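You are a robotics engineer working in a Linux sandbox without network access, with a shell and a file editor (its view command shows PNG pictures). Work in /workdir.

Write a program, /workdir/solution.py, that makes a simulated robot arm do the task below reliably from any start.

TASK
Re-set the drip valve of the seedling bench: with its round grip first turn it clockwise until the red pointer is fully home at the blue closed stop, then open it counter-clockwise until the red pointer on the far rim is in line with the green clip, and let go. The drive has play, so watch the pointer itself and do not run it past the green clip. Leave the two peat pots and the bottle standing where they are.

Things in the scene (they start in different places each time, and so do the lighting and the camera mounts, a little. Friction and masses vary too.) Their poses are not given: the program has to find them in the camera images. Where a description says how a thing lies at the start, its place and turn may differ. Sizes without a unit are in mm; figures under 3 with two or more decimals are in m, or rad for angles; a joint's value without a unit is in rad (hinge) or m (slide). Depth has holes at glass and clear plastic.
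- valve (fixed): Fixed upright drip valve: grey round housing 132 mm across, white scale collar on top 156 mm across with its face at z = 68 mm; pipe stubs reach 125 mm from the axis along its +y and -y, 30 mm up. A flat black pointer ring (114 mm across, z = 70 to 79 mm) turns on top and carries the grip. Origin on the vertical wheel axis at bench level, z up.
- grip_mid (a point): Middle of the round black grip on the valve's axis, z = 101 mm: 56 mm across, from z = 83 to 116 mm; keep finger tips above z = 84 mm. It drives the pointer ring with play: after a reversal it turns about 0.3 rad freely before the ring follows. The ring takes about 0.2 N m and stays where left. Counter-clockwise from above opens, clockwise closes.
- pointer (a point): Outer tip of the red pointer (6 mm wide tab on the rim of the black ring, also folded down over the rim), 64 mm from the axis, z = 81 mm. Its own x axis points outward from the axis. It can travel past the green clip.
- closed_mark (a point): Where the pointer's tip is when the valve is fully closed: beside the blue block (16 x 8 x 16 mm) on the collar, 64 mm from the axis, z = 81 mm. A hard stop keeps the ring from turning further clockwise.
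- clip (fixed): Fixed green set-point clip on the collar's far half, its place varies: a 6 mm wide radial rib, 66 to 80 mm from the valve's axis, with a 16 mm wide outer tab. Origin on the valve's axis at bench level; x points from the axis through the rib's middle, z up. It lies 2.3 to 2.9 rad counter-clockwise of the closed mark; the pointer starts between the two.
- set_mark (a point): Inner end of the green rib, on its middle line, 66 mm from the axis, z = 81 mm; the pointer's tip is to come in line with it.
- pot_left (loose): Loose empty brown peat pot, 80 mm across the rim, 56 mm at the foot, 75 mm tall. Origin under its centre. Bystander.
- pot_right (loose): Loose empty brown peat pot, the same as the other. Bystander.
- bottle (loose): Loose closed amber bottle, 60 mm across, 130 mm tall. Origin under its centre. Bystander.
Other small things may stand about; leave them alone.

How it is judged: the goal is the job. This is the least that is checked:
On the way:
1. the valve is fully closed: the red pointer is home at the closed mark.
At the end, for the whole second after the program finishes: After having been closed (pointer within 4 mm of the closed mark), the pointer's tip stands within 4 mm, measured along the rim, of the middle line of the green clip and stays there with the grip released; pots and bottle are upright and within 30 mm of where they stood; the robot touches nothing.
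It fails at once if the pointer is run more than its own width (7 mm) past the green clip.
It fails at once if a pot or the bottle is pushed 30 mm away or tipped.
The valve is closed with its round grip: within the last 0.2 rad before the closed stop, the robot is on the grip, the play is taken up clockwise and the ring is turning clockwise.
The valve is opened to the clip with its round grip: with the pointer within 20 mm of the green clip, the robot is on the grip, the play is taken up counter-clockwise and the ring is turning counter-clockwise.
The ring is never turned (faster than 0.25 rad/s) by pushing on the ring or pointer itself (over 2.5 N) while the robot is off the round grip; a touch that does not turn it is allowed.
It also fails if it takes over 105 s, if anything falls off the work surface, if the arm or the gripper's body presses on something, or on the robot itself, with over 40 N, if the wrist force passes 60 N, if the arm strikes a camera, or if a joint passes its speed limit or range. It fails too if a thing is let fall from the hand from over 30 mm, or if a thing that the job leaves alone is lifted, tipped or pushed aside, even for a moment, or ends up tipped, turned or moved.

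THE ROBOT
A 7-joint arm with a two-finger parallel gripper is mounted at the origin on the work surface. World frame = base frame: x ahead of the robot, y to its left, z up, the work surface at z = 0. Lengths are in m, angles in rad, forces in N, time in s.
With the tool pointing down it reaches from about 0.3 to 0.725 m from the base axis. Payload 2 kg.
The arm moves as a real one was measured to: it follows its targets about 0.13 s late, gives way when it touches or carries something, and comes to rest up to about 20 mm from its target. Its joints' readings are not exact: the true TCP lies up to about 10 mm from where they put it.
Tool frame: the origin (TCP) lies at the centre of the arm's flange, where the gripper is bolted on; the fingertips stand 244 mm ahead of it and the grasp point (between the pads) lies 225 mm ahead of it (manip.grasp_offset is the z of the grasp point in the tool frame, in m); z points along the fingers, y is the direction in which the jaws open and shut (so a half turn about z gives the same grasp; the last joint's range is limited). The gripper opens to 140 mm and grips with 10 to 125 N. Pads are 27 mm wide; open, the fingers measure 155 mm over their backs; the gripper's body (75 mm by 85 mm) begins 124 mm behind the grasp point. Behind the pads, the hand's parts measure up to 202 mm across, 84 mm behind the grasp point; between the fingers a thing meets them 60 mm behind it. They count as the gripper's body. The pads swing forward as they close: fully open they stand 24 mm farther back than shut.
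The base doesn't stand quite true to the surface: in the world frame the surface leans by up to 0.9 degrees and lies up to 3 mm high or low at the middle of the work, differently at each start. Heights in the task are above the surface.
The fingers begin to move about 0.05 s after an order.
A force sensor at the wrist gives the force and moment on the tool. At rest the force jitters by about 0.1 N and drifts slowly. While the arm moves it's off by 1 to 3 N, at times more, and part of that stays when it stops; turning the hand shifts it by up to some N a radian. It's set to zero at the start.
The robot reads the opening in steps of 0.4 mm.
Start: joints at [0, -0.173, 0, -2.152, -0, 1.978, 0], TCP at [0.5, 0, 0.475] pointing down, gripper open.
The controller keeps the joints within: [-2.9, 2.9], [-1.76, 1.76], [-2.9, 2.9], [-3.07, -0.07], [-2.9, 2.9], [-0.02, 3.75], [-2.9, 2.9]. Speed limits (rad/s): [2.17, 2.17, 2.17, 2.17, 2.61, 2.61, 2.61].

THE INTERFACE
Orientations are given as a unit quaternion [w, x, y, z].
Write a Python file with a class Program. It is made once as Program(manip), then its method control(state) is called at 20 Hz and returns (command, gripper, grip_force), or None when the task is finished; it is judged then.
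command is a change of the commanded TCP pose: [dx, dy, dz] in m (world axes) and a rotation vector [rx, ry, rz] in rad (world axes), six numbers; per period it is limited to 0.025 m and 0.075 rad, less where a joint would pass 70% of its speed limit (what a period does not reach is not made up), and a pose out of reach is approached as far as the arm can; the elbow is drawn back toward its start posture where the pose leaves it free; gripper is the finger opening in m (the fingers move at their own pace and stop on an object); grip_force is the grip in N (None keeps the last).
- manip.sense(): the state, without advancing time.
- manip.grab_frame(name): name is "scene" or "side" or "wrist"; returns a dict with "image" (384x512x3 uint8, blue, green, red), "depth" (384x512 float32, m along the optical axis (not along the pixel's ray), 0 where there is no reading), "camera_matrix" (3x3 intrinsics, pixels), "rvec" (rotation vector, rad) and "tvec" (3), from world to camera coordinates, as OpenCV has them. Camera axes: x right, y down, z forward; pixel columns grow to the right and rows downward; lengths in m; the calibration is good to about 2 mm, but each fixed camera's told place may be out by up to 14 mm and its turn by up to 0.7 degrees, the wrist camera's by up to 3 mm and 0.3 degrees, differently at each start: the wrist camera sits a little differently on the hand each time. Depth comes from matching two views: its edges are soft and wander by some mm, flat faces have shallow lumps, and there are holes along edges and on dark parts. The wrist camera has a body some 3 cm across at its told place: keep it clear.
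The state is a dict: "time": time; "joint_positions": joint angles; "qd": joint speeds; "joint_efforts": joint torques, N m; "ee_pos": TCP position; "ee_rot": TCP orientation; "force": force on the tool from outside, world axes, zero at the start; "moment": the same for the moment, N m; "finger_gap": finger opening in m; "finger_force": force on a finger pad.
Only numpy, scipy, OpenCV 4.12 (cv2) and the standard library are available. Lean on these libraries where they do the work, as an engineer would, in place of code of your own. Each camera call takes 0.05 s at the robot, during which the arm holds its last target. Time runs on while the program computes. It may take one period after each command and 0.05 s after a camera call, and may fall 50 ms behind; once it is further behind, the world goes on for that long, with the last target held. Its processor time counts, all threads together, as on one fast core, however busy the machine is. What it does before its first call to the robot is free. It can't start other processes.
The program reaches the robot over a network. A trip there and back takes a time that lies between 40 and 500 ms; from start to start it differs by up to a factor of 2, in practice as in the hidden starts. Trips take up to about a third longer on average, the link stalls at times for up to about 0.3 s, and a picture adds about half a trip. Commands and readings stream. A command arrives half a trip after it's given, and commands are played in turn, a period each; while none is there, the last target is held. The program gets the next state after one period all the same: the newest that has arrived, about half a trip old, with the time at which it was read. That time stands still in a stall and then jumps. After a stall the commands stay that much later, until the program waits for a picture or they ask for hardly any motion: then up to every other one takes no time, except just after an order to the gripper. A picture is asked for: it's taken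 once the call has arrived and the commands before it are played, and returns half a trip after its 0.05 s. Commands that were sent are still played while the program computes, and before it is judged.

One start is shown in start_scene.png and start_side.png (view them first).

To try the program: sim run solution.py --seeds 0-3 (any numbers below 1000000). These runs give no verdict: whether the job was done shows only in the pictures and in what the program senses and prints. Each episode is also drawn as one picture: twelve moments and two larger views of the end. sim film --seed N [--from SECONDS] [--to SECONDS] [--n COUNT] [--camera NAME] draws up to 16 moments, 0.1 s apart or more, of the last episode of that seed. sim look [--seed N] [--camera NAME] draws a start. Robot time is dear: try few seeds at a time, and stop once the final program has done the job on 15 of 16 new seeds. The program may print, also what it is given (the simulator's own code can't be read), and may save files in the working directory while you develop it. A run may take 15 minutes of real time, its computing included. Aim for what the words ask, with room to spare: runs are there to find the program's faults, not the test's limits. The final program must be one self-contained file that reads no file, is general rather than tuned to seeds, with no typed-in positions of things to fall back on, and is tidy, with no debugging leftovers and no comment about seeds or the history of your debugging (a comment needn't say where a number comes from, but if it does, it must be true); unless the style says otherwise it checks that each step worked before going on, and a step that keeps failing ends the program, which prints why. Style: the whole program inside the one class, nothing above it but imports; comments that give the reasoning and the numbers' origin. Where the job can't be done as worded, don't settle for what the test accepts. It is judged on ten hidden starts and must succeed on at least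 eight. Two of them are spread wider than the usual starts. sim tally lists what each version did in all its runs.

View /workdir/start_scene.png

View /workdir/start_side.png

```bash
cd /workdir; ls -la; sim --help; sim run --help; sim look --help; sim film --help; nproc; python3 -V
```

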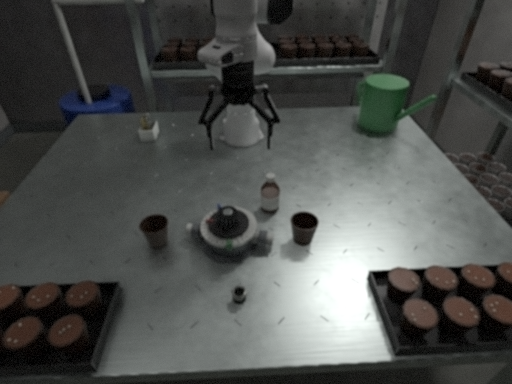

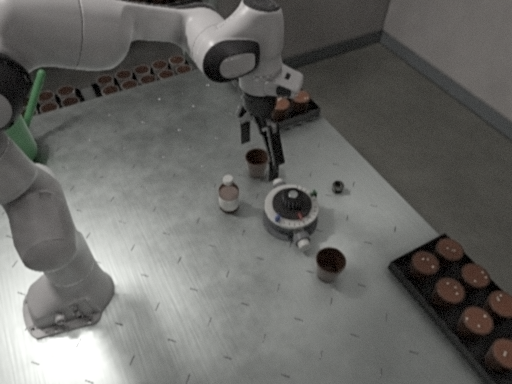

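```text
total 528
drwxr-xr-x  3 agent agent   4096 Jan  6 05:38 .
drwxr-xr-x 23 root  root    4096 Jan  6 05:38 ..
drwxr-xr-x  2 agent agent   4096 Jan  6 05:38 pics
-rw-r--r--  1 agent agent 262018 Jan  1  1970 start_scene.png
-rw-r--r--  1 agent agent 264363 Jan  1  1970 start_side.png
usage: sim [-h] {run,look,film,tally} ...

positional arguments:
  {run,look,film,tally}

options:
  -h, --help            show this help message and exit
usage: sim run [-h] [--seeds SEEDS] [--film] program

positional arguments:
  program

options:
  -h, --help     show this help message and exit
  --seeds SEEDS
  --film
usage: sim look [-h] [--seed SEED] [--camera CAMERA]

options:
  -h, --help       show this help message and exit
  --seed SEED
  --camera CAMERA
usage: sim film [-h] [--seed SEED] [--from START] [--to STOP] [--n N]
                [--camera CAMERA]

options:
  -h, --help       show this help message and exit
  --seed SEED
  --from START
  --to STOP
  --n N
  --camera CAMERA
4
Python 3.13.15
```

```bash
cd /workdir; sim look --seed 0 --camera wrist; sim look --seed 1 --camera scene; sim look --seed 2; ls pics; sim tally
```

```text
picture: /workdir/pics/look_1.png
picture: /workdir/pics/look_2.png
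picture: /workdir/pics/look_3.png
look_1.png
look_2.png
look_3.png
no runs yet
```

View /workdir/pics/look_1.png

View /workdir/pics/look_2.png

View /workdir/pics/look_3.png

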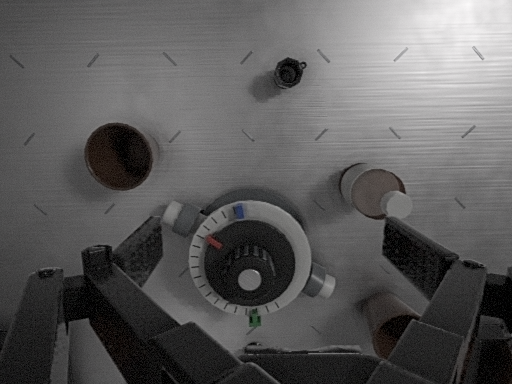

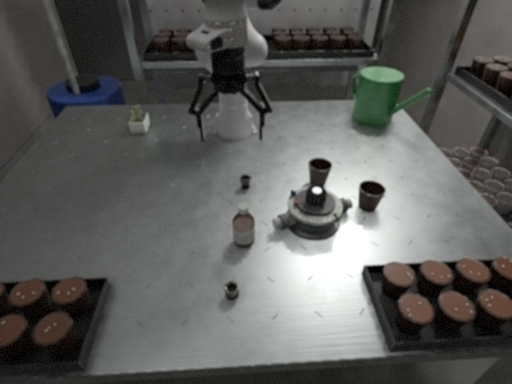

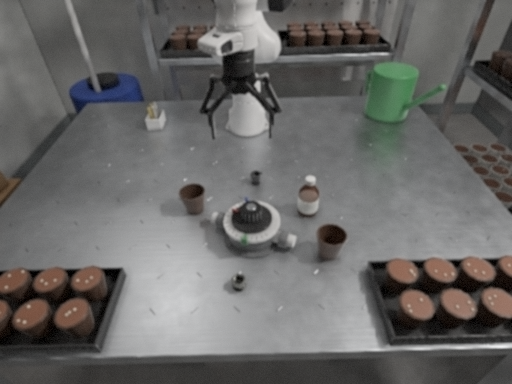

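```bash
cd /workdir; mkdir -p data; cat > probe.py <<'E'
import numpy as np, pickle, time
class Program:
    def __init__(s, manip):
        s.m=manip; print([a for a in dir(manip) if not a.startswith('_')], manip.grasp_offset)
    def control(s, st):
        d={'st':st}
        for n in ('scene','side','wrist'):
            d[n]=s.m.grab_frame(n); print(n, s.m.sense()['time'])
        print(st)
        pickle.dump(d,open('/workdir/data/p_%d.pkl'%(time.time()*1000),'wb'))
        return None
E
sim run probe.py --seeds 0-5; ls data
```

```text
seed 0: ran (2.83 s)
  peaks (forces smoothed over 0.04 s; joint_speed as a share of its limit): {'wrist_N': 0.03, 'joint_speed': 0.0}
  printed:
    ['Unreachable', 'grab_frame', 'grasp_offset', 'sense'] 0.2251
    scene 0.35
    side 0.8667
    wrist 1.3917
    {'time': 0.0, 'joint_positions': array([-3.59235750e-06, -1.71549093e-01,  6.65986550e-06, -2.15132938e+00,
           -2.61839324e-07,  1.97829394e+00,  6.62094646e-06]), 'qd': array([-2.31979601e-03, -1.17703661e-03, -2.11424897e-03,  2.64059602e-05,
            9.29436745e-04,  3.52078114e-03,  1.54430985e-04]), 'joint_efforts': array([-2.68772450e-01, -2.55917441e+01, -3.73591600e-01,  2.40984629e+01,
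            6.28774868e-01,  2.64642895e+00, -1.78820898e-02]), 'ee_pos': array([5.00324036e-01, 1.62994006e-06, 4.74336164e-01]), 'ee_rot': array([ 6.92173554e-07,  9.99999724e-01, -1.77404509e-06, -7.43170245e-04]), 'force': array([0., 0., 0.]), 'moment': array([-0.0036803 , -0.00238055, -0.00553575]), 'finger_force': 0.0, 'finger_gap': 0.13985999999999998}
seed 1: ran (2.81 s)
  peaks (forces smoothed over 0.04 s; joint_speed as a share of its limit): {'wrist_N': 0.03, 'joint_speed': 0.0}
  printed:
    ['Unreachable', 'grab_frame', 'grasp_offset', 'sense'] 0.2251
    scene 0.35
    side 0.8167
    wrist 1.3417
    {'time': 0.0, 'joint_positions': array([ 7.39689124e-07, -1.71558720e-01,  9.32379130e-07, -2.15134119e+00,
            9.26732416e-07,  1.97830607e+00, -1.89747815e-06]), 'qd': array([-0.00200712, -0.00024389,  0.00289911,  0.00200013,  0.00140273,
            0.00179714,  0.00126696]), 'joint_efforts': array([-3.67676498e-02, -2.51736612e+01, -7.65400292e-02,  2.42280087e+01,
            6.93574292e-01,  2.69707946e+00, -1.91444925e-02]), 'ee_pos': array([5.00321799e-01, 9.10911239e-07, 4.74336459e-01]), 'ee_rot': array([-3.45786894e-07,  9.99999728e-01,  1.59391299e-06, -7.38201356e-04]), 'force': array([0., 0., 0.]), 'moment': array([ 0.00546274, -0.01249849,  0.00369781]), 'finger_force': 0.0, 'finger_gap': 0.13985999999999998}
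seed 2: ran (3.46 s)
  peaks (forces smoothed over 0.04 s; joint_speed as a share of its limit): {'wrist_N': 0.03, 'joint_speed': 0.0}
  printed:
    ['Unreachable', 'grab_frame', 'grasp_offset', 'sense'] 0.2251
    scene 0.475
    side 1.2
    wrist 1.9333
    {'time': 0.0, 'joint_positions': array([ 6.38883426e-06, -1.71541716e-01,  3.45330549e-06, -2.15132792e+00,
           -3.97661144e-06,  1.97830864e+00,  9.56816550e-07]), 'qd': array([ 0.00142964,  0.00089896,  0.00186877, -0.00144342,  0.00124357,
            0.00074848,  0.00042277]), 'joint_efforts': array([ -0.31999268, -25.6719904 ,  -0.49326143,  24.08277473,
             0.64193097,   2.64360557,  -0.08120454]), 'ee_pos': array([5.00326920e-01, 4.73040504e-06, 4.74334451e-01]), 'ee_rot': array([ 2.12361260e-06,  9.99999727e-01,  5.20646700e-06, -7.38784947e-04]), 'force': array([0., 0., 0.]), 'moment': array([ 0.00137577,  0.00717749, -0.00390913]), 'finger_force': 0.0, 'finger_gap': 0.13985999999999998}
seed 3: ran (3.09 s)
  peaks (forces smoothed over 0.04 s; joint_speed as a share of its limit): {'wrist_N': 0.04, 'joint_speed': 0.0}
  printed:
    ['Unreachable', 'grab_frame', 'grasp_offset', 'sense'] 0.2251
    scene 0.4333
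    side 1.0167
    wrist 1.6083
    {'time': 0.0, 'joint_positions': array([ 2.57907825e-06, -1.71529216e-01, -6.92717294e-07, -2.15132352e+00,
            6.70148675e-06,  1.97830683e+00,  2.45303953e-06]), 'qd': array([ 0.00023146,  0.00147688, -0.00029717, -0.00130511, -0.00025446,
           -0.00118585,  0.00030985]), 'joint_efforts': array([-9.48438872e-02, -2.60083220e+01, -2.70349695e-01,  2.39654978e+01,
            6.43058264e-01,  2.64845724e+00, -7.32290236e-03]), 'ee_pos': array([5.00329304e-01, 1.35658218e-06, 4.74330121e-01]), 'ee_rot': array([-3.13286578e-06,  9.99999723e-01, -1.60848314e-06, -7.43736719e-04]), 'force': array([0., 0., 0.]), 'moment': array([-0.00363569, -0.00505426, -0.00772885]), 'finger_force': 0.0, 'finger_gap': 0.13985999999999998}
seed 4: ran (2.78 s)
  peaks (forces smoothed over 0.04 s; joint_speed as a share of its limit): {'wrist_N': 0.03, 'joint_speed': 0.0}
  printed:
    ['Unreachable', 'grab_frame', 'grasp_offset', 'sense'] 0.2251
    scene 0.325
    side 0.825
    wrist 1.3083
    {'time': 0.0, 'joint_positions': array([ 1.59452250e-06, -1.71554526e-01,  2.27520794e-06, -2.15133240e+00,
            1.89873849e-06,  1.97830351e+00, -6.70426792e-06]), 'qd': array([-6.84736588e-04, -1.20775006e-03, -1.28682246e-03,  1.19631083e-03,
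            1.02462725e-03, -6.69172191e-05, -5.63942068e-05]), 'joint_efforts': array([ 2.49029968e-02, -2.53829528e+01, -9.74066607e-02,  2.41508027e+01,
            6.30092536e-01,  2.74726292e+00, -9.60503826e-02]), 'ee_pos': array([5.00323736e-01, 2.09455296e-06, 4.74338293e-01]), 'ee_rot': array([-6.78201272e-07,  9.99999728e-01,  4.89325697e-06, -7.37182991e-04]), 'force': array([0., 0., 0.]), 'moment': array([ 0.0143557 , -0.01031086,  0.01541637]), 'finger_force': 0.0, 'finger_gap': 0.13985999999999998}
seed 5: ran (2.68 s)
  peaks (forces smoothed over 0.04 s; joint_speed as a share of its limit): {'wrist_N': 0.03, 'joint_speed': 0.0}
  printed:
    ['Unreachable', 'grab_frame', 'grasp_offset', 'sense'] 0.2251
    scene 0.325
    side 0.7917
    wrist 1.2333
    {'time': 0.0, 'joint_positions': array([ 2.52530812e-06, -1.71549418e-01,  1.04183995e-06, -2.15133666e+00,
            2.66913026e-06,  1.97829716e+00, -8.33536185e-06]), 'qd': array([-0.00107337, -0.00183147,  0.00115997,  0.00049644,  0.00096773,
           -0.00241501, -0.00109358]), 'joint_efforts': array([-3.40448014e-01, -2.56464597e+01, -5.07482019e-01,  2.40166016e+01,
            6.01472280e-01,  2.63589361e+00,  6.37301192e-03]), 'ee_pos': array([5.00322993e-01, 1.97125044e-06, 4.74333164e-01]), 'ee_rot': array([-1.13774487e-06,  9.99999722e-01,  5.41371839e-06, -7.45042538e-04]), 'force': array([0., 0., 0.]), 'moment': array([-0.00121322,  0.00324741,  0.00520563]), 'finger_force': 0.0, 'finger_gap': 0.13985999999999998}
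6 run
p_1799213962336.pkl
p_1799213962338.pkl
p_1799213962535.pkl
p_1799213963006.pkl
p_1799213965442.pkl
p_1799213965559.pkl
```

```bash
cd /workdir; cat > v.py <<'E'
import numpy as np, pickle, glob, cv2
from scipy.spatial.transform import Rotation as R
np.set_printoptions(precision=4,suppress=True)
rows=[]
for f in sorted(glob.glob('data/p_*')):
    d=pickle.load(open(f,'rb'))
    st=d['st']; Re=R.from_quat(st['ee_rot'],scalar_first=True).as_matrix()
    r=[]
    for n in ('scene','side','wrist'):
        F=d[n]; Rc=cv2.Rodrigues(np.array(F['rvec']))[0]; c=-Rc.T@np.ravel(F['tvec'])
        print(n,c,F['camera_matrix'][0,0],list(F))
        if n=='wrist': print(Re.T@(c-st['ee_pos']),'\n',Re.T@Rc.T,F['camera_matrix'])
        K=F['camera_matrix'];v,u=np.mgrid[:384,:512];z=F['depth']
        P=np.stack([(u-K[0,2])/K[0,0]*z,(v-K[1,2])/K[1,1]*z,z],-1)@Rc+c
        h=cv2.applyColorMap(np.clip((P[...,2]+.02)/.16*255,0,255).astype('u1'),cv2.COLORMAP_JET);h[z==0]=0
        if n!='side': r+= [F['image'],h]
    rows.append(np.hstack(r))
cv2.imwrite('a.png',np.vstack(rows[:3]));cv2.imwrite('b.png',np.vstack(rows[3:]))
E
python3 v.py
```

View /workdir/a.png

View /workdir/b.png

```text
scene [1.2617 0.0057 0.6775] 332.8484102846553 ['image', 'depth', 'camera_matrix', 'rvec', 'tvec']
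side [ 0.1283 -0.648   1.0334] 424.30967708216207 ['image', 'depth', 'camera_matrix', 'rvec', 'tvec']
wrist [ 0.4315 -0.0131  0.4542] 328.8471804268157 ['image', 'depth', 'camera_matrix', 'rvec', 'tvec']
[-0.0688  0.0131  0.0202] 
 [[ 0.0004  0.979   0.204 ]
 [-1.      0.0002  0.0008]
 [ 0.0007 -0.204   0.979 ]] [[328.8472   0.     250.7597]
 [  0.     328.8472 192.5609]
 [  0.       0.       1.    ]]
scene [1.2472 0.0181 0.7353] 332.8484102846553 ['image', 'depth', 'camera_matrix', 'rvec', 'tvec']
side [ 0.116  -0.6708  1.0096] 424.30967708216207 ['image', 'depth', 'camera_matrix', 'rvec', 'tvec']
wrist [ 0.4315 -0.0131  0.4542] 328.8471804268157 ['image', 'depth', 'camera_matrix', 'rvec', 'tvec']
[-0.0688  0.0131  0.0202] 
 [[ 0.0004  0.979   0.204 ]
 [-1.      0.0002  0.0008]
 [ 0.0007 -0.204   0.979 ]] [[328.8472   0.     250.7597]
 [  0.     328.8472 192.5609]
 [  0.       0.       1.    ]]
scene [1.2619 0.0294 0.7121] 332.8484102846553 ['image', 'depth', 'camera_matrix', 'rvec', 'tvec']
side [ 0.1112 -0.6509  1.0424] 424.30967708216207 ['image', 'depth', 'camera_matrix', 'rvec', 'tvec']
wrist [ 0.4315 -0.0131  0.4542] 328.8471804268157 ['image', 'depth', 'camera_matrix', 'rvec', 'tvec']
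[-0.0688  0.0131  0.0202] 
 [[ 0.0004  0.979   0.204 ]
 [-1.      0.0002  0.0008]
 [ 0.0007 -0.204   0.979 ]] [[328.8472   0.     250.7597]
 [  0.     328.8472 192.5609]
 [  0.       0.       1.    ]]
scene [1.2549 0.0201 0.7214] 332.8484102846553 ['image', 'depth', 'camera_matrix', 'rvec', 'tvec']
side [ 0.08   -0.6352  1.0056] 424.30967708216207 ['image', 'depth', 'camera_matrix', 'rvec', 'tvec']
wrist [ 0.4315 -0.0131  0.4542] 328.8471804268157 ['image', 'depth', 'camera_matrix', 'rvec', 'tvec']
[-0.0688  0.0131  0.0202] 
 [[ 0.0004  0.979   0.204 ]
 [-1.      0.0002  0.0008]
 [ 0.0007 -0.204   0.979 ]] [[328.8472   0.     250.7597]
 [  0.     328.8472 192.5609]
 [  0.       0.       1.    ]]
scene [1.2574 0.0079 0.714 ] 332.8484102846553 ['image', 'depth', 'camera_matrix', 'rvec', 'tvec']
side [ 0.0944 -0.6663  1.0281] 424.30967708216207 ['image', 'depth', 'camera_matrix', 'rvec', 'tvec']
wrist [ 0.4315 -0.0131  0.4542] 328.8471804268157 ['image', 'depth', 'camera_matrix', 'rvec', 'tvec']
[-0.0688  0.0131  0.0202] 
 [[ 0.0004  0.979   0.204 ]
 [-1.      0.0002  0.0008]
 [ 0.0007 -0.204   0.979 ]] [[328.8472   0.     250.7597]
 [  0.     328.8472 192.5609]
 [  0.       0.       1.    ]]
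scene [1.2686 0.0478 0.7155] 332.8484102846553 ['image', 'depth', 'camera_matrix', 'rvec', 'tvec']
side [ 0.14   -0.676   1.0511] 424.30967708216207 ['image', 'depth', 'camera_matrix', 'rvec', 'tvec']
wrist [ 0.4315 -0.0131  0.4542] 328.8471804268157 ['image', 'depth', 'camera_matrix', 'rvec', 'tvec']
[-0.0688  0.0131  0.0202] 
 [[ 0.0004  0.979   0.204 ]
 [-1.      0.0002  0.0008]
 [ 0.0007 -0.204   0.979 ]] [[328.8472   0.     250.7597]
 [  0.     328.8472 192.5609]
 [  0.       0.       1.    ]]
```

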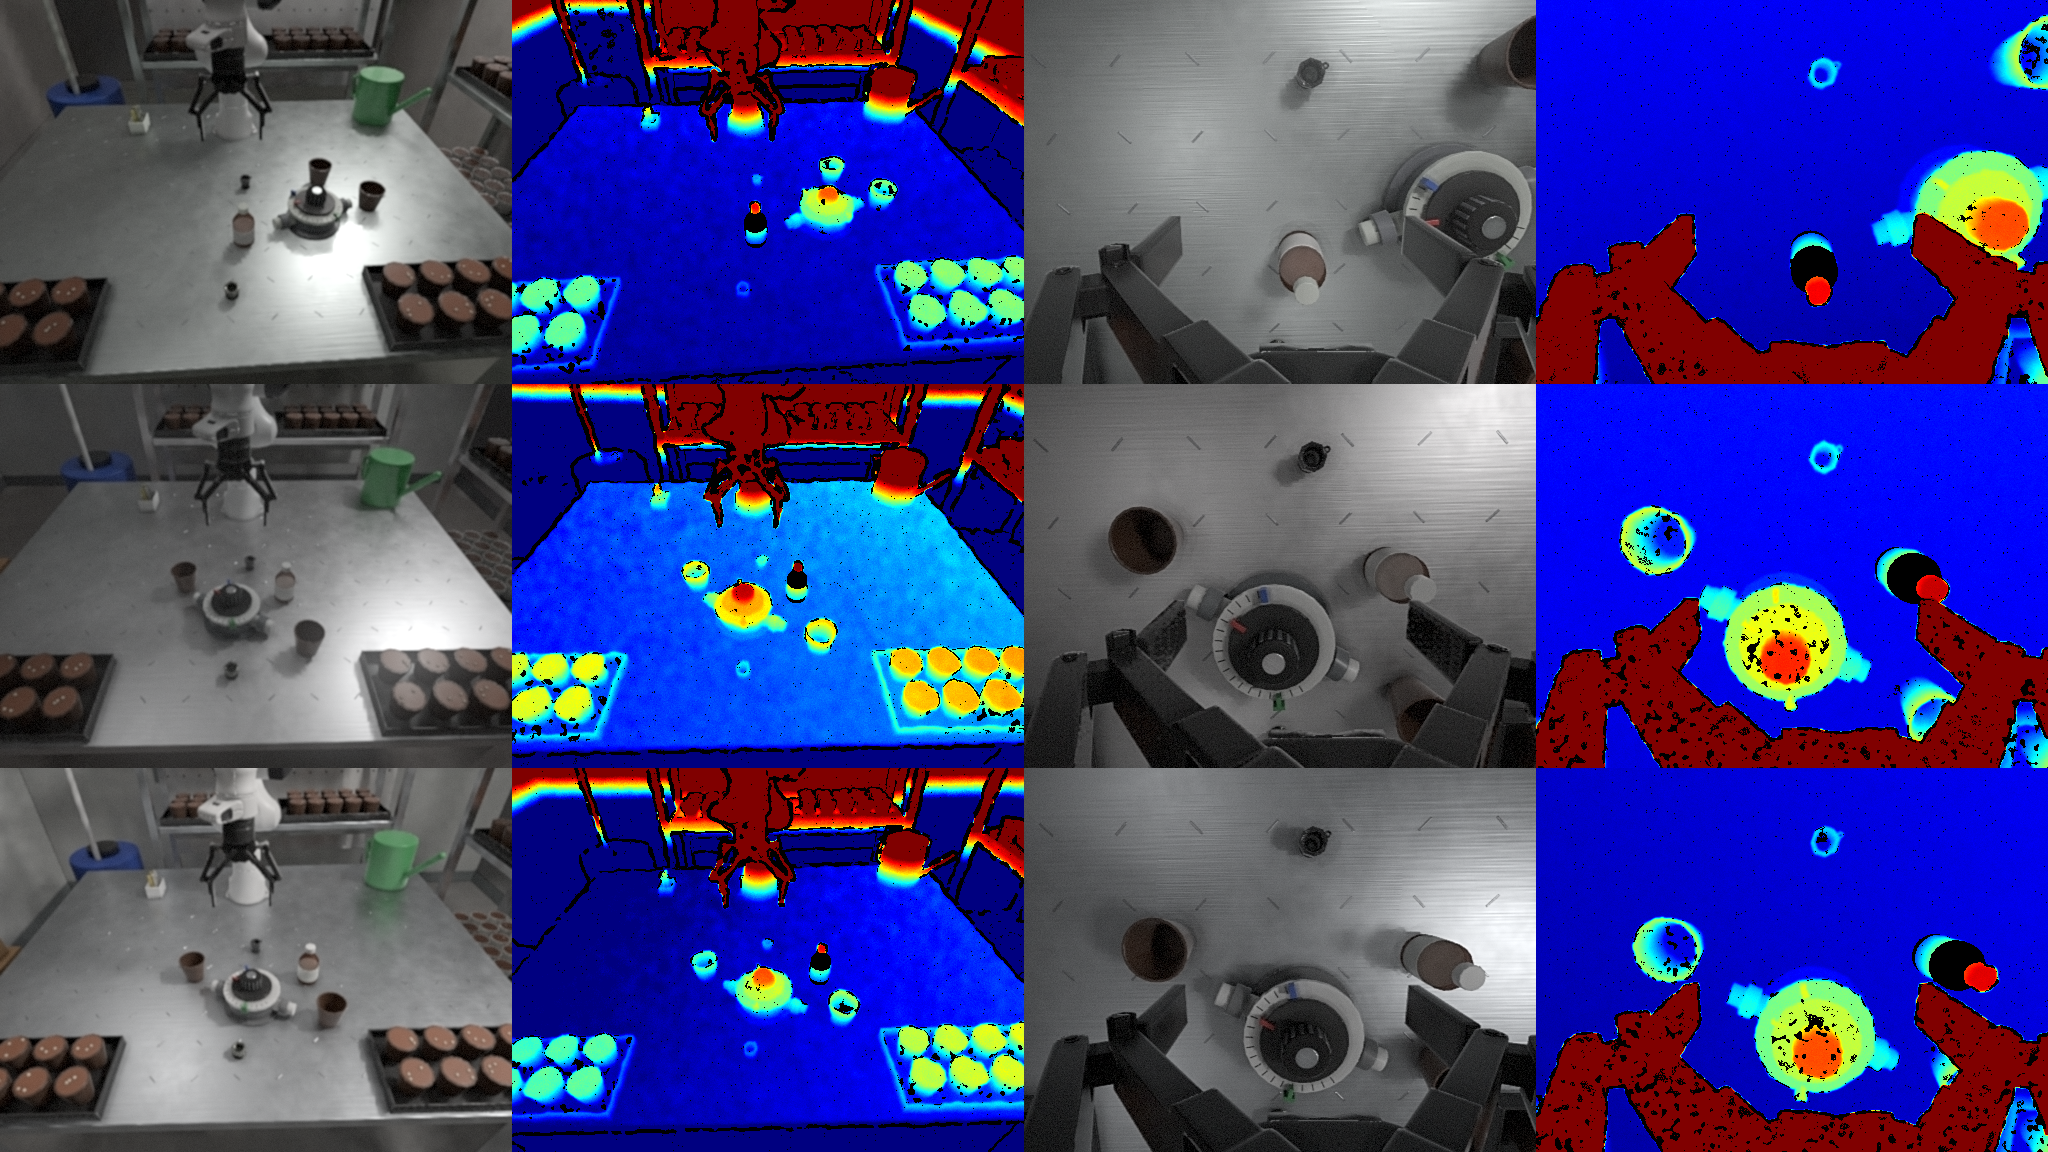

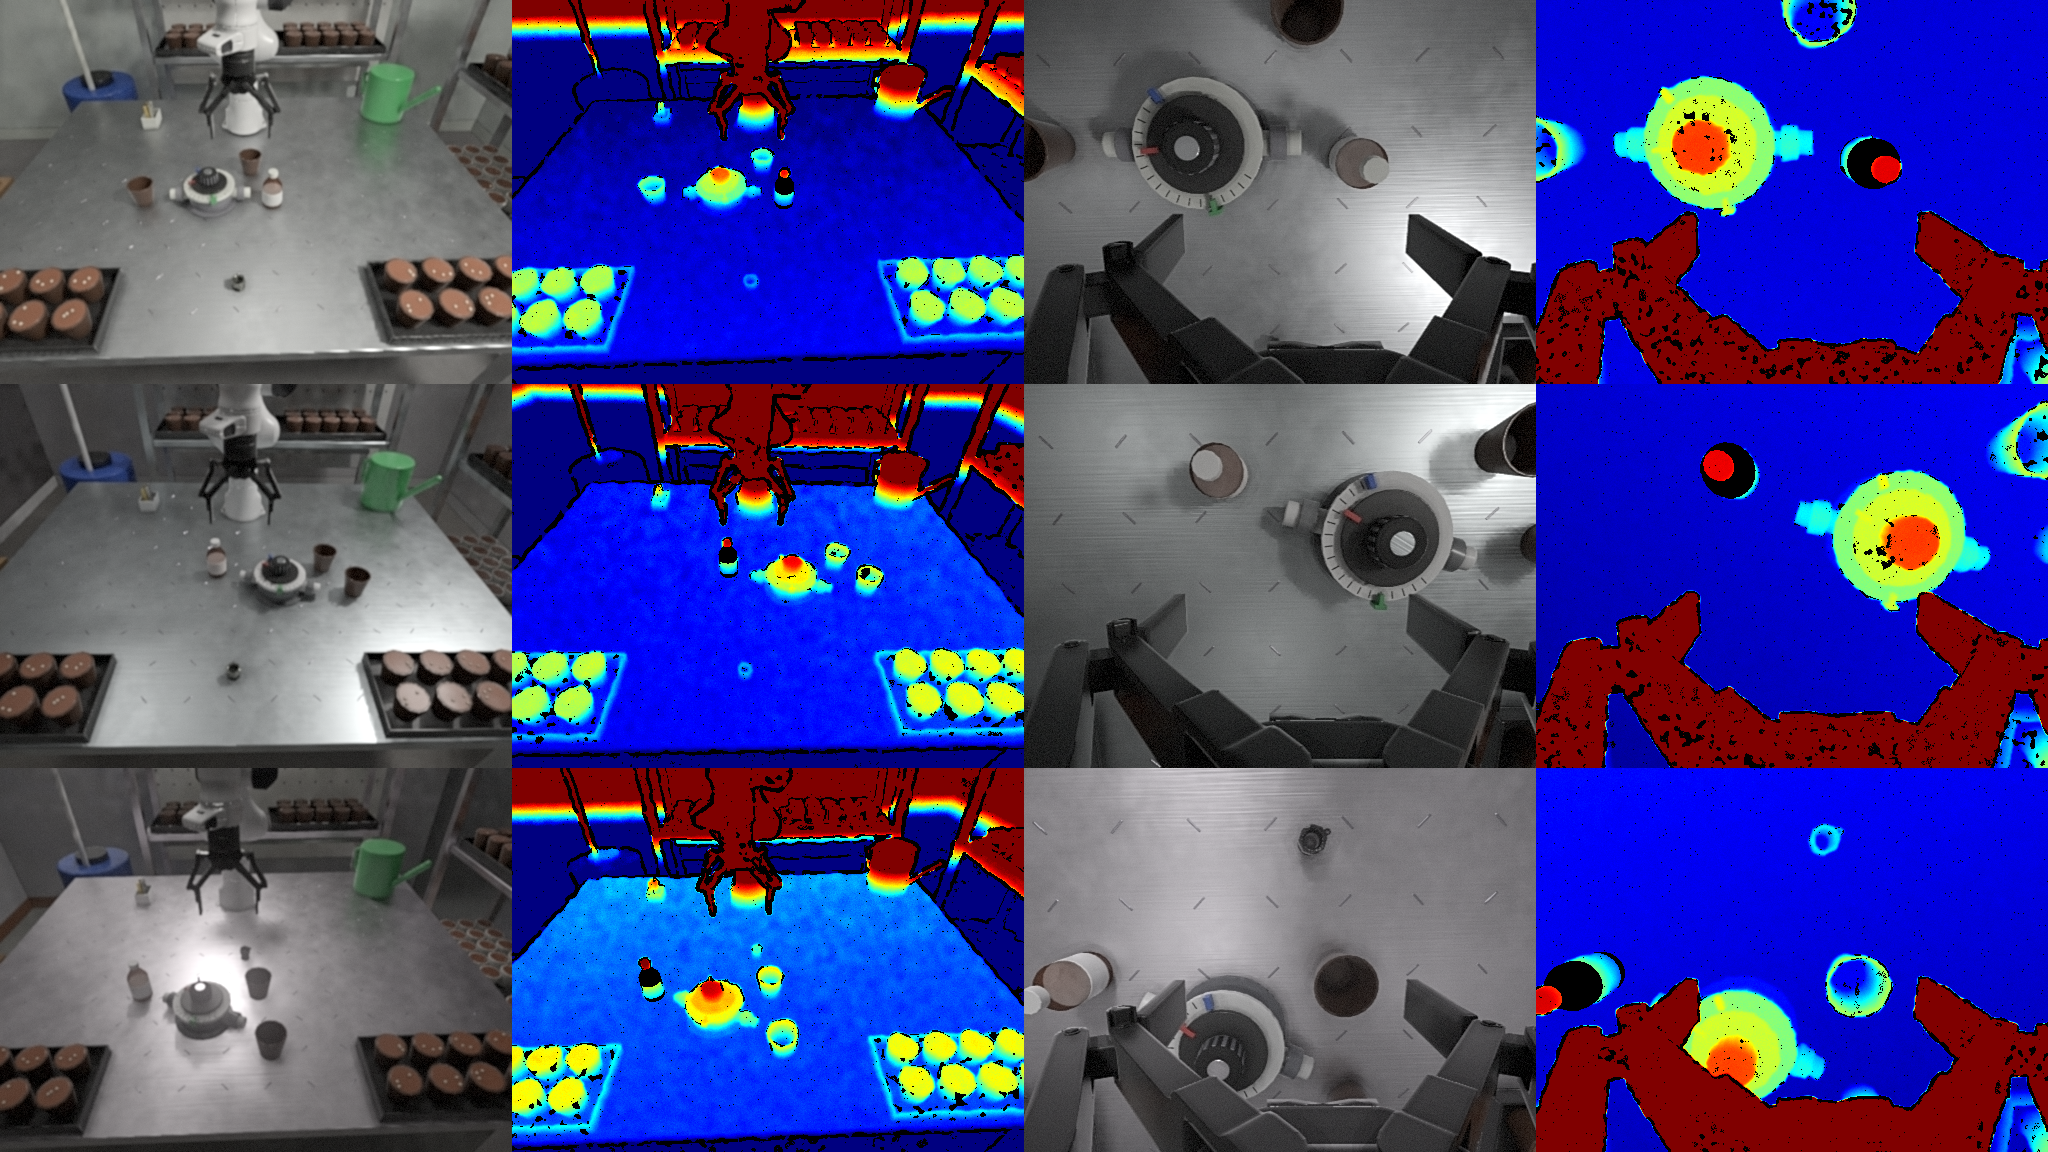

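```bash
cd /workdir; cat > solution.py <<'E'
import cv2
import numpy as np
from scipy.ndimage import gaussian_filter1d, map_coordinates
from scipy.optimize import least_squares
from scipy.spatial.transform import Rotation


class Program:
    COLLAR_Z, COLLAR_R = 0.068, 0.078
    RING_Z, RING_R = 0.079, 0.057
    GRIP_TOP, GRIP_R = 0.116, 0.028
    MARK_Z, MARK_R = 0.081, 0.064
    PERIOD = 0.05

    class Failed(Exception):
        pass

    def __init__(self, manip):
        self.manip = manip
        self.steps = self.job()
        self.gap, self.squeeze = 0.14, 30.0

    def control(self, state):
        self.state = state
        try:
            return next(self.steps), self.gap, self.squeeze
        except StopIteration:
            return None
        except self.Failed as e:
            print('stopped', e)
            return None

    @staticmethod
    def wrap(a):
        return (a + np.pi) % (2 * np.pi) - np.pi

    @staticmethod
    def camera(frame):
        rot = Rotation.from_rotvec(np.ravel(frame["rvec"])).as_matrix()
        return np.asarray(frame["camera_matrix"]), rot, -rot.T @ np.ravel(frame["tvec"])

    def cloud(self, frame, stride=2):
        K, rot, eye = self.camera(frame)
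        depth = frame["depth"][::stride, ::stride]
        v, u = np.nonzero(depth > 0)
        rays = np.c_[u * stride, v * stride, np.ones(len(u))] @ np.linalg.inv(K).T
        return (rays * depth[v, u, None]) @ rot + eye

    def sample(self, frame, image, points, order=1):
        K, rot, eye = self.camera(frame)
        p = (points - eye) @ rot.T @ K.T
        return map_coordinates(image, [p[..., 1] / p[..., 2], p[..., 0] / p[..., 2]], order=order)

    def bench(self, points):
        reach = np.hypot(points[:, 0], points[:, 1])
        p = points[(reach > 0.2) & (reach < 0.8) & (np.abs(points[:, 1]) < 0.45) & (np.abs(points[:, 2]) < 0.04)][::4]
        A = np.c_[p[:, :2], np.ones(len(p))]
        plane = np.array([0, 0, np.median(p[:, 2])])
        for band in (0.015, 0.008, 0.004):
            near = np.abs(A @ plane - p[:, 2]) < band
            plane = np.linalg.lstsq(A[near], p[near, 2], rcond=None)[0]
        return plane

    def search(self, frame):
        points = self.cloud(frame, 1)
        plane = self.bench(points)
        height = points[:, 2] - points[:, :2] @ plane[:2] - plane[2]
        cell, span = 0.005, 0.8
        n = round(2 * span / cell)
        def occupied(low, high):
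            p = points[(height > low) & (height < high)]
            return (np.histogram2d(p[:, 0], p[:, 1], n, [[-span, span]] * 2)[0] > 0).astype(np.float32)
        r = np.hypot(*np.mgrid[-20:21, -20:21]) * cell
        def share(grid, mask):
            return cv2.filter2D(grid, -1, (mask / mask.sum()).astype(np.float32))
        deck, top = occupied(0.058, 0.090), occupied(0.100, 0.128)
        score = share(deck, (r > 0.035) & (r < self.COLLAR_R)) * share(top, r < self.GRIP_R)
        axis = (np.arange(n) + 0.5) * cell - span
        score[axis < 0.2] = 0
        i, j = np.unravel_index(np.argmax(score), score.shape)
        xy = np.array([axis[i], axis[j]])
        s2 = score.copy(); s2[max(i-14,0):i+14, max(j-14,0):j+14] = 0
        print('search', xy, score[i, j], s2.max(), plane)
        return np.r_[xy, xy @ plane[:2] + plane[2]]

    def polar(self, origin, angles, radii, z):
        a, r = np.meshgrid(angles, radii, indexing="ij")
        return origin + np.stack([r * np.cos(a), r * np.sin(a), np.full(a.shape, z)], -1)

    def locate(self, frame, guess):
        points = self.cloud(frame)
        grey = cv2.GaussianBlur(frame["image"].min(axis=2).astype(np.float32), (0, 0), 0.8)
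        K, rot, eye = self.camera(frame)
        origin = guess.copy()
        angles = np.linspace(0, 2 * np.pi, 120, endpoint=False)
        for window in (0.016, 0.005):
            r = np.linalg.norm(points[:, :2] - origin[:2], axis=1)
            collar = (r > 0.062) & (r < 0.074) & (np.abs(points[:, 2] - origin[2] - self.COLLAR_Z) < 0.02)
            origin[2] = np.median(points[collar, 2]) - self.COLLAR_Z
            radii = self.RING_R + np.arange(-window, window, 0.00025)
            grid = self.polar(origin, angles, radii, self.RING_Z)
            rise = gaussian_filter1d(self.sample(frame, grey, grid), 3, axis=1, order=1, mode="nearest")
            best = rise.argmax(axis=1)
            edge = grid[np.arange(len(angles)), best]
            strength = rise.max(axis=1)
            depth = self.sample(frame, frame["depth"], edge, 0)
            seen = (depth > (edge - eye) @ rot[2] - 0.015) & (strength > 0.4 * np.percentile(strength, 80))
            edge = edge[seen, :2]
            fit = least_squares(lambda c: np.linalg.norm(edge - c, axis=1) - self.RING_R, origin[:2], loss="cauchy", f_scale=0.001)
            origin[:2] = fit.x
        print('locate', origin, seen.sum(), (np.abs(fit.fun) < 0.0015).sum(), np.median(fit.fun), np.std(fit.fun))
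        return origin

    def mark(self, frame, origin, channel, inner, outer):
        image = cv2.GaussianBlur(frame["image"].astype(np.float32), (0, 0), 0.8)
        others = np.delete(image, channel, axis=2).max(axis=2)
        tint = (image[..., channel] - others) / (image[..., channel] + 20)
        step = 0.005
        angles = np.arange(0, 2 * np.pi, step)
        profile = self.sample(frame, tint, self.polar(origin, angles, np.arange(inner, outer, 0.001), self.MARK_Z)).clip(0).mean(axis=1)
        peak = gaussian_filter1d(profile, 5, mode="wrap").argmax()
        near = np.arange(peak - 30, peak + 31)
        part = profile.take(near, mode="wrap")
        weight = np.clip(part - 0.4 * part.max(), 0, 0.3 * part.max())
        angle = step * np.average(near, weights=weight)
        print('  mark', channel, round(angle, 4), 'peak', round(part.max(), 2), 'width', round((part > 0.5 * part.max()).sum() * step * (inner + outer) / 2, 4), 'bg', np.delete(profile, near % len(profile)).max().round(2))
        return angle

    def job(self):
        yield
E
cat > v2.py <<'E'
import numpy as np, pickle, glob, cv2,time
from solution import Program
np.set_printoptions(precision=4,suppress=True)
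P=Program(None);ims=[]
for f in sorted(glob.glob('data/p_*')):
    d=pickle.load(open(f,'rb'))
    t=time.time();g=P.search(d['scene']);t1=time.time(); P.search(d['side']);t2=time.time()
    o=P.locate(d['wrist'],g);t3=time.time()
    print(P.bench(P.cloud(d['wrist'])))
    P.mark(d['wrist'],o,2,.052,.063);P.mark(d['wrist'],o,1,.067,.079);P.mark(d['wrist'],o,0,.064,.076)
    print(t1-t,t3-t2,time.time()-t3)
    x,y=np.mgrid[-.1:.1:.0004,-.1:.1:.0004]
    G=o+np.stack([x,y,x*0+.081],-1)
    ims.append(np.dstack([P.sample(d['wrist'],d['wrist']['image'][...,c].astype('f'),G) for c in range(3)])*1.5)
cv2.imwrite('a.png',np.vstack([np.hstack(ims[:3]),np.hstack(ims[3:])]).clip(0,255).astype('u1'))
E
python3 v2.py
```

View /workdir/a.png

```text
search [0.5575 0.2225] 0.59490603 0.004851425 [-0.0115  0.0057 -0.0032]
search [0.5475 0.2075] 0.39902973 0.004784044 [-0.0186 -0.0031  0.0016]
locate [ 0.5399  0.2227 -0.007 ] 67 63 2.477258669954241e-06 0.0009535758786130572
[-0.0247 -0.0046  0.0057]
  mark 2 4.7969 peak 0.1 width 0.0092 bg 0.01
  mark 1 0.7076 peak 0.22 width 0.011 bg 0.02
  mark 0 4.0813 peak 0.28 width 0.0091 bg 0.0
0.02877497673034668 0.015240669250488281 0.029256343841552734
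search [ 0.5975 -0.0225] 0.7301226 0.0042618425 [-0.0093  0.017   0.0203]
search [ 0.5925 -0.0225] 0.7455023 0.0030321407 [-0.0111  0.0141  0.006 ]
locate [ 0.5989 -0.0157 -0.0019] 112 105 -0.0005701882174008396 0.0007311565042997308
[-0.0124  0.002   0.0057]
  mark 2 4.1001 peak 0.35 width 0.0118 bg 0.05
  mark 1 0.0959 peak 0.21 width 0.0124 bg 0.01
  mark 0 3.3044 peak 0.32 width 0.0095 bg 0.01
0.021258115768432617 0.014945745468139648 0.030738353729248047
search [0.6175 0.0275] 0.71127284 0.00444714 [ 0.0023  0.0219 -0.0104]
search [0.6375 0.0325] 0.5606597 0.015447072 [ 0.0105  0.0155 -0.009 ]
locate [ 0.6143  0.0227 -0.0082] 108 99 -0.00042309759454781104 0.0008753179769101302
[-0.0109  0.0103 -0.002 ]
  mark 2 4.2246 peak 0.33 width 0.0118 bg 0.05
  mark 1 6.0432 peak 0.21 width 0.0124 bg 0.01
  mark 0 3.3688 peak 0.31 width 0.0091 bg 0.02
0.019282102584838867 0.013288497924804688 0.028900146484375
search [ 0.4625 -0.1075] 0.5762247 0.0050030323 [ 0.0155 -0.0001 -0.0163]
search [ 0.4625 -0.1075] 0.82339466 0.0030995216 [ 0.0175 -0.0076 -0.018 ]
locate [ 0.4542 -0.1051 -0.0053] 113 94 -0.000447260031371223 0.001254584936642663
[ 0.0028 -0.0001 -0.0064]
  mark 2 4.8279 peak 0.37 width 0.0092 bg 0.01
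  mark 1 0.2626 peak 0.22 width 0.011 bg 0.02
  mark 0 3.7948 peak 0.31 width 0.0098 bg 0.0
0.016905784606933594 0.013080120086669922 0.029875755310058594
search [0.4775 0.1075] 0.5577454 0.0040428545 [-0.006   0.0081  0.0065]
search [0.4725 0.1175] 0.6071862 0.0035374975 [0.0027 0.0202 0.0018]
locate [ 0.4662  0.1187 -0.0055] 112 97 -0.00014895883358682915 0.0014253214953670315
[-0.0142  0.0109 -0.0002]
  mark 2 4.171 peak 0.34 width 0.0106 bg 0.02
  mark 1 6.1814 peak 0.25 width 0.0113 bg 0.01
  mark 0 3.5286 peak 0.29 width 0.0105 bg 0.0
0.01731252670288086 0.01345968246459961 0.02891087532043457
search [ 0.6325 -0.0875] 0.69900954 0.0026952361 [-0.0156 -0.0024  0.0215]
search [ 0.6275 -0.0825] 0.813894 0.008793208 [-0.0148  0.0028  0.0049]
locate [ 0.6281 -0.0786 -0.0067] 80 78 -0.0004648564534188507 0.0005170752093310294
[-0.0205 -0.0061  0.0054]
  mark 2 4.1054 peak 0.33 width 0.0112 bg 0.05
Traceback (most recent call last):
  File "/workdir/v2.py", line 10, in <module>
    P.mark(d['wrist'],o,2,.052,.063);P.mark(d['wrist'],o,1,.067,.079);P.mark(d['wrist'],o,0,.064,.076)
                                     ~~~~~~^^^^^^^^^^^^^^^^^^^^^^^^^^
  File "/workdir/solution.py", line 125, in mark
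    angle = step * np.average(near, weights=weight)
                   ~~~~~~~~~~^^^^^^^^^^^^^^^^^^^^^^
ZeroDivisionError: Weights sum to zero, can't be normalized
```

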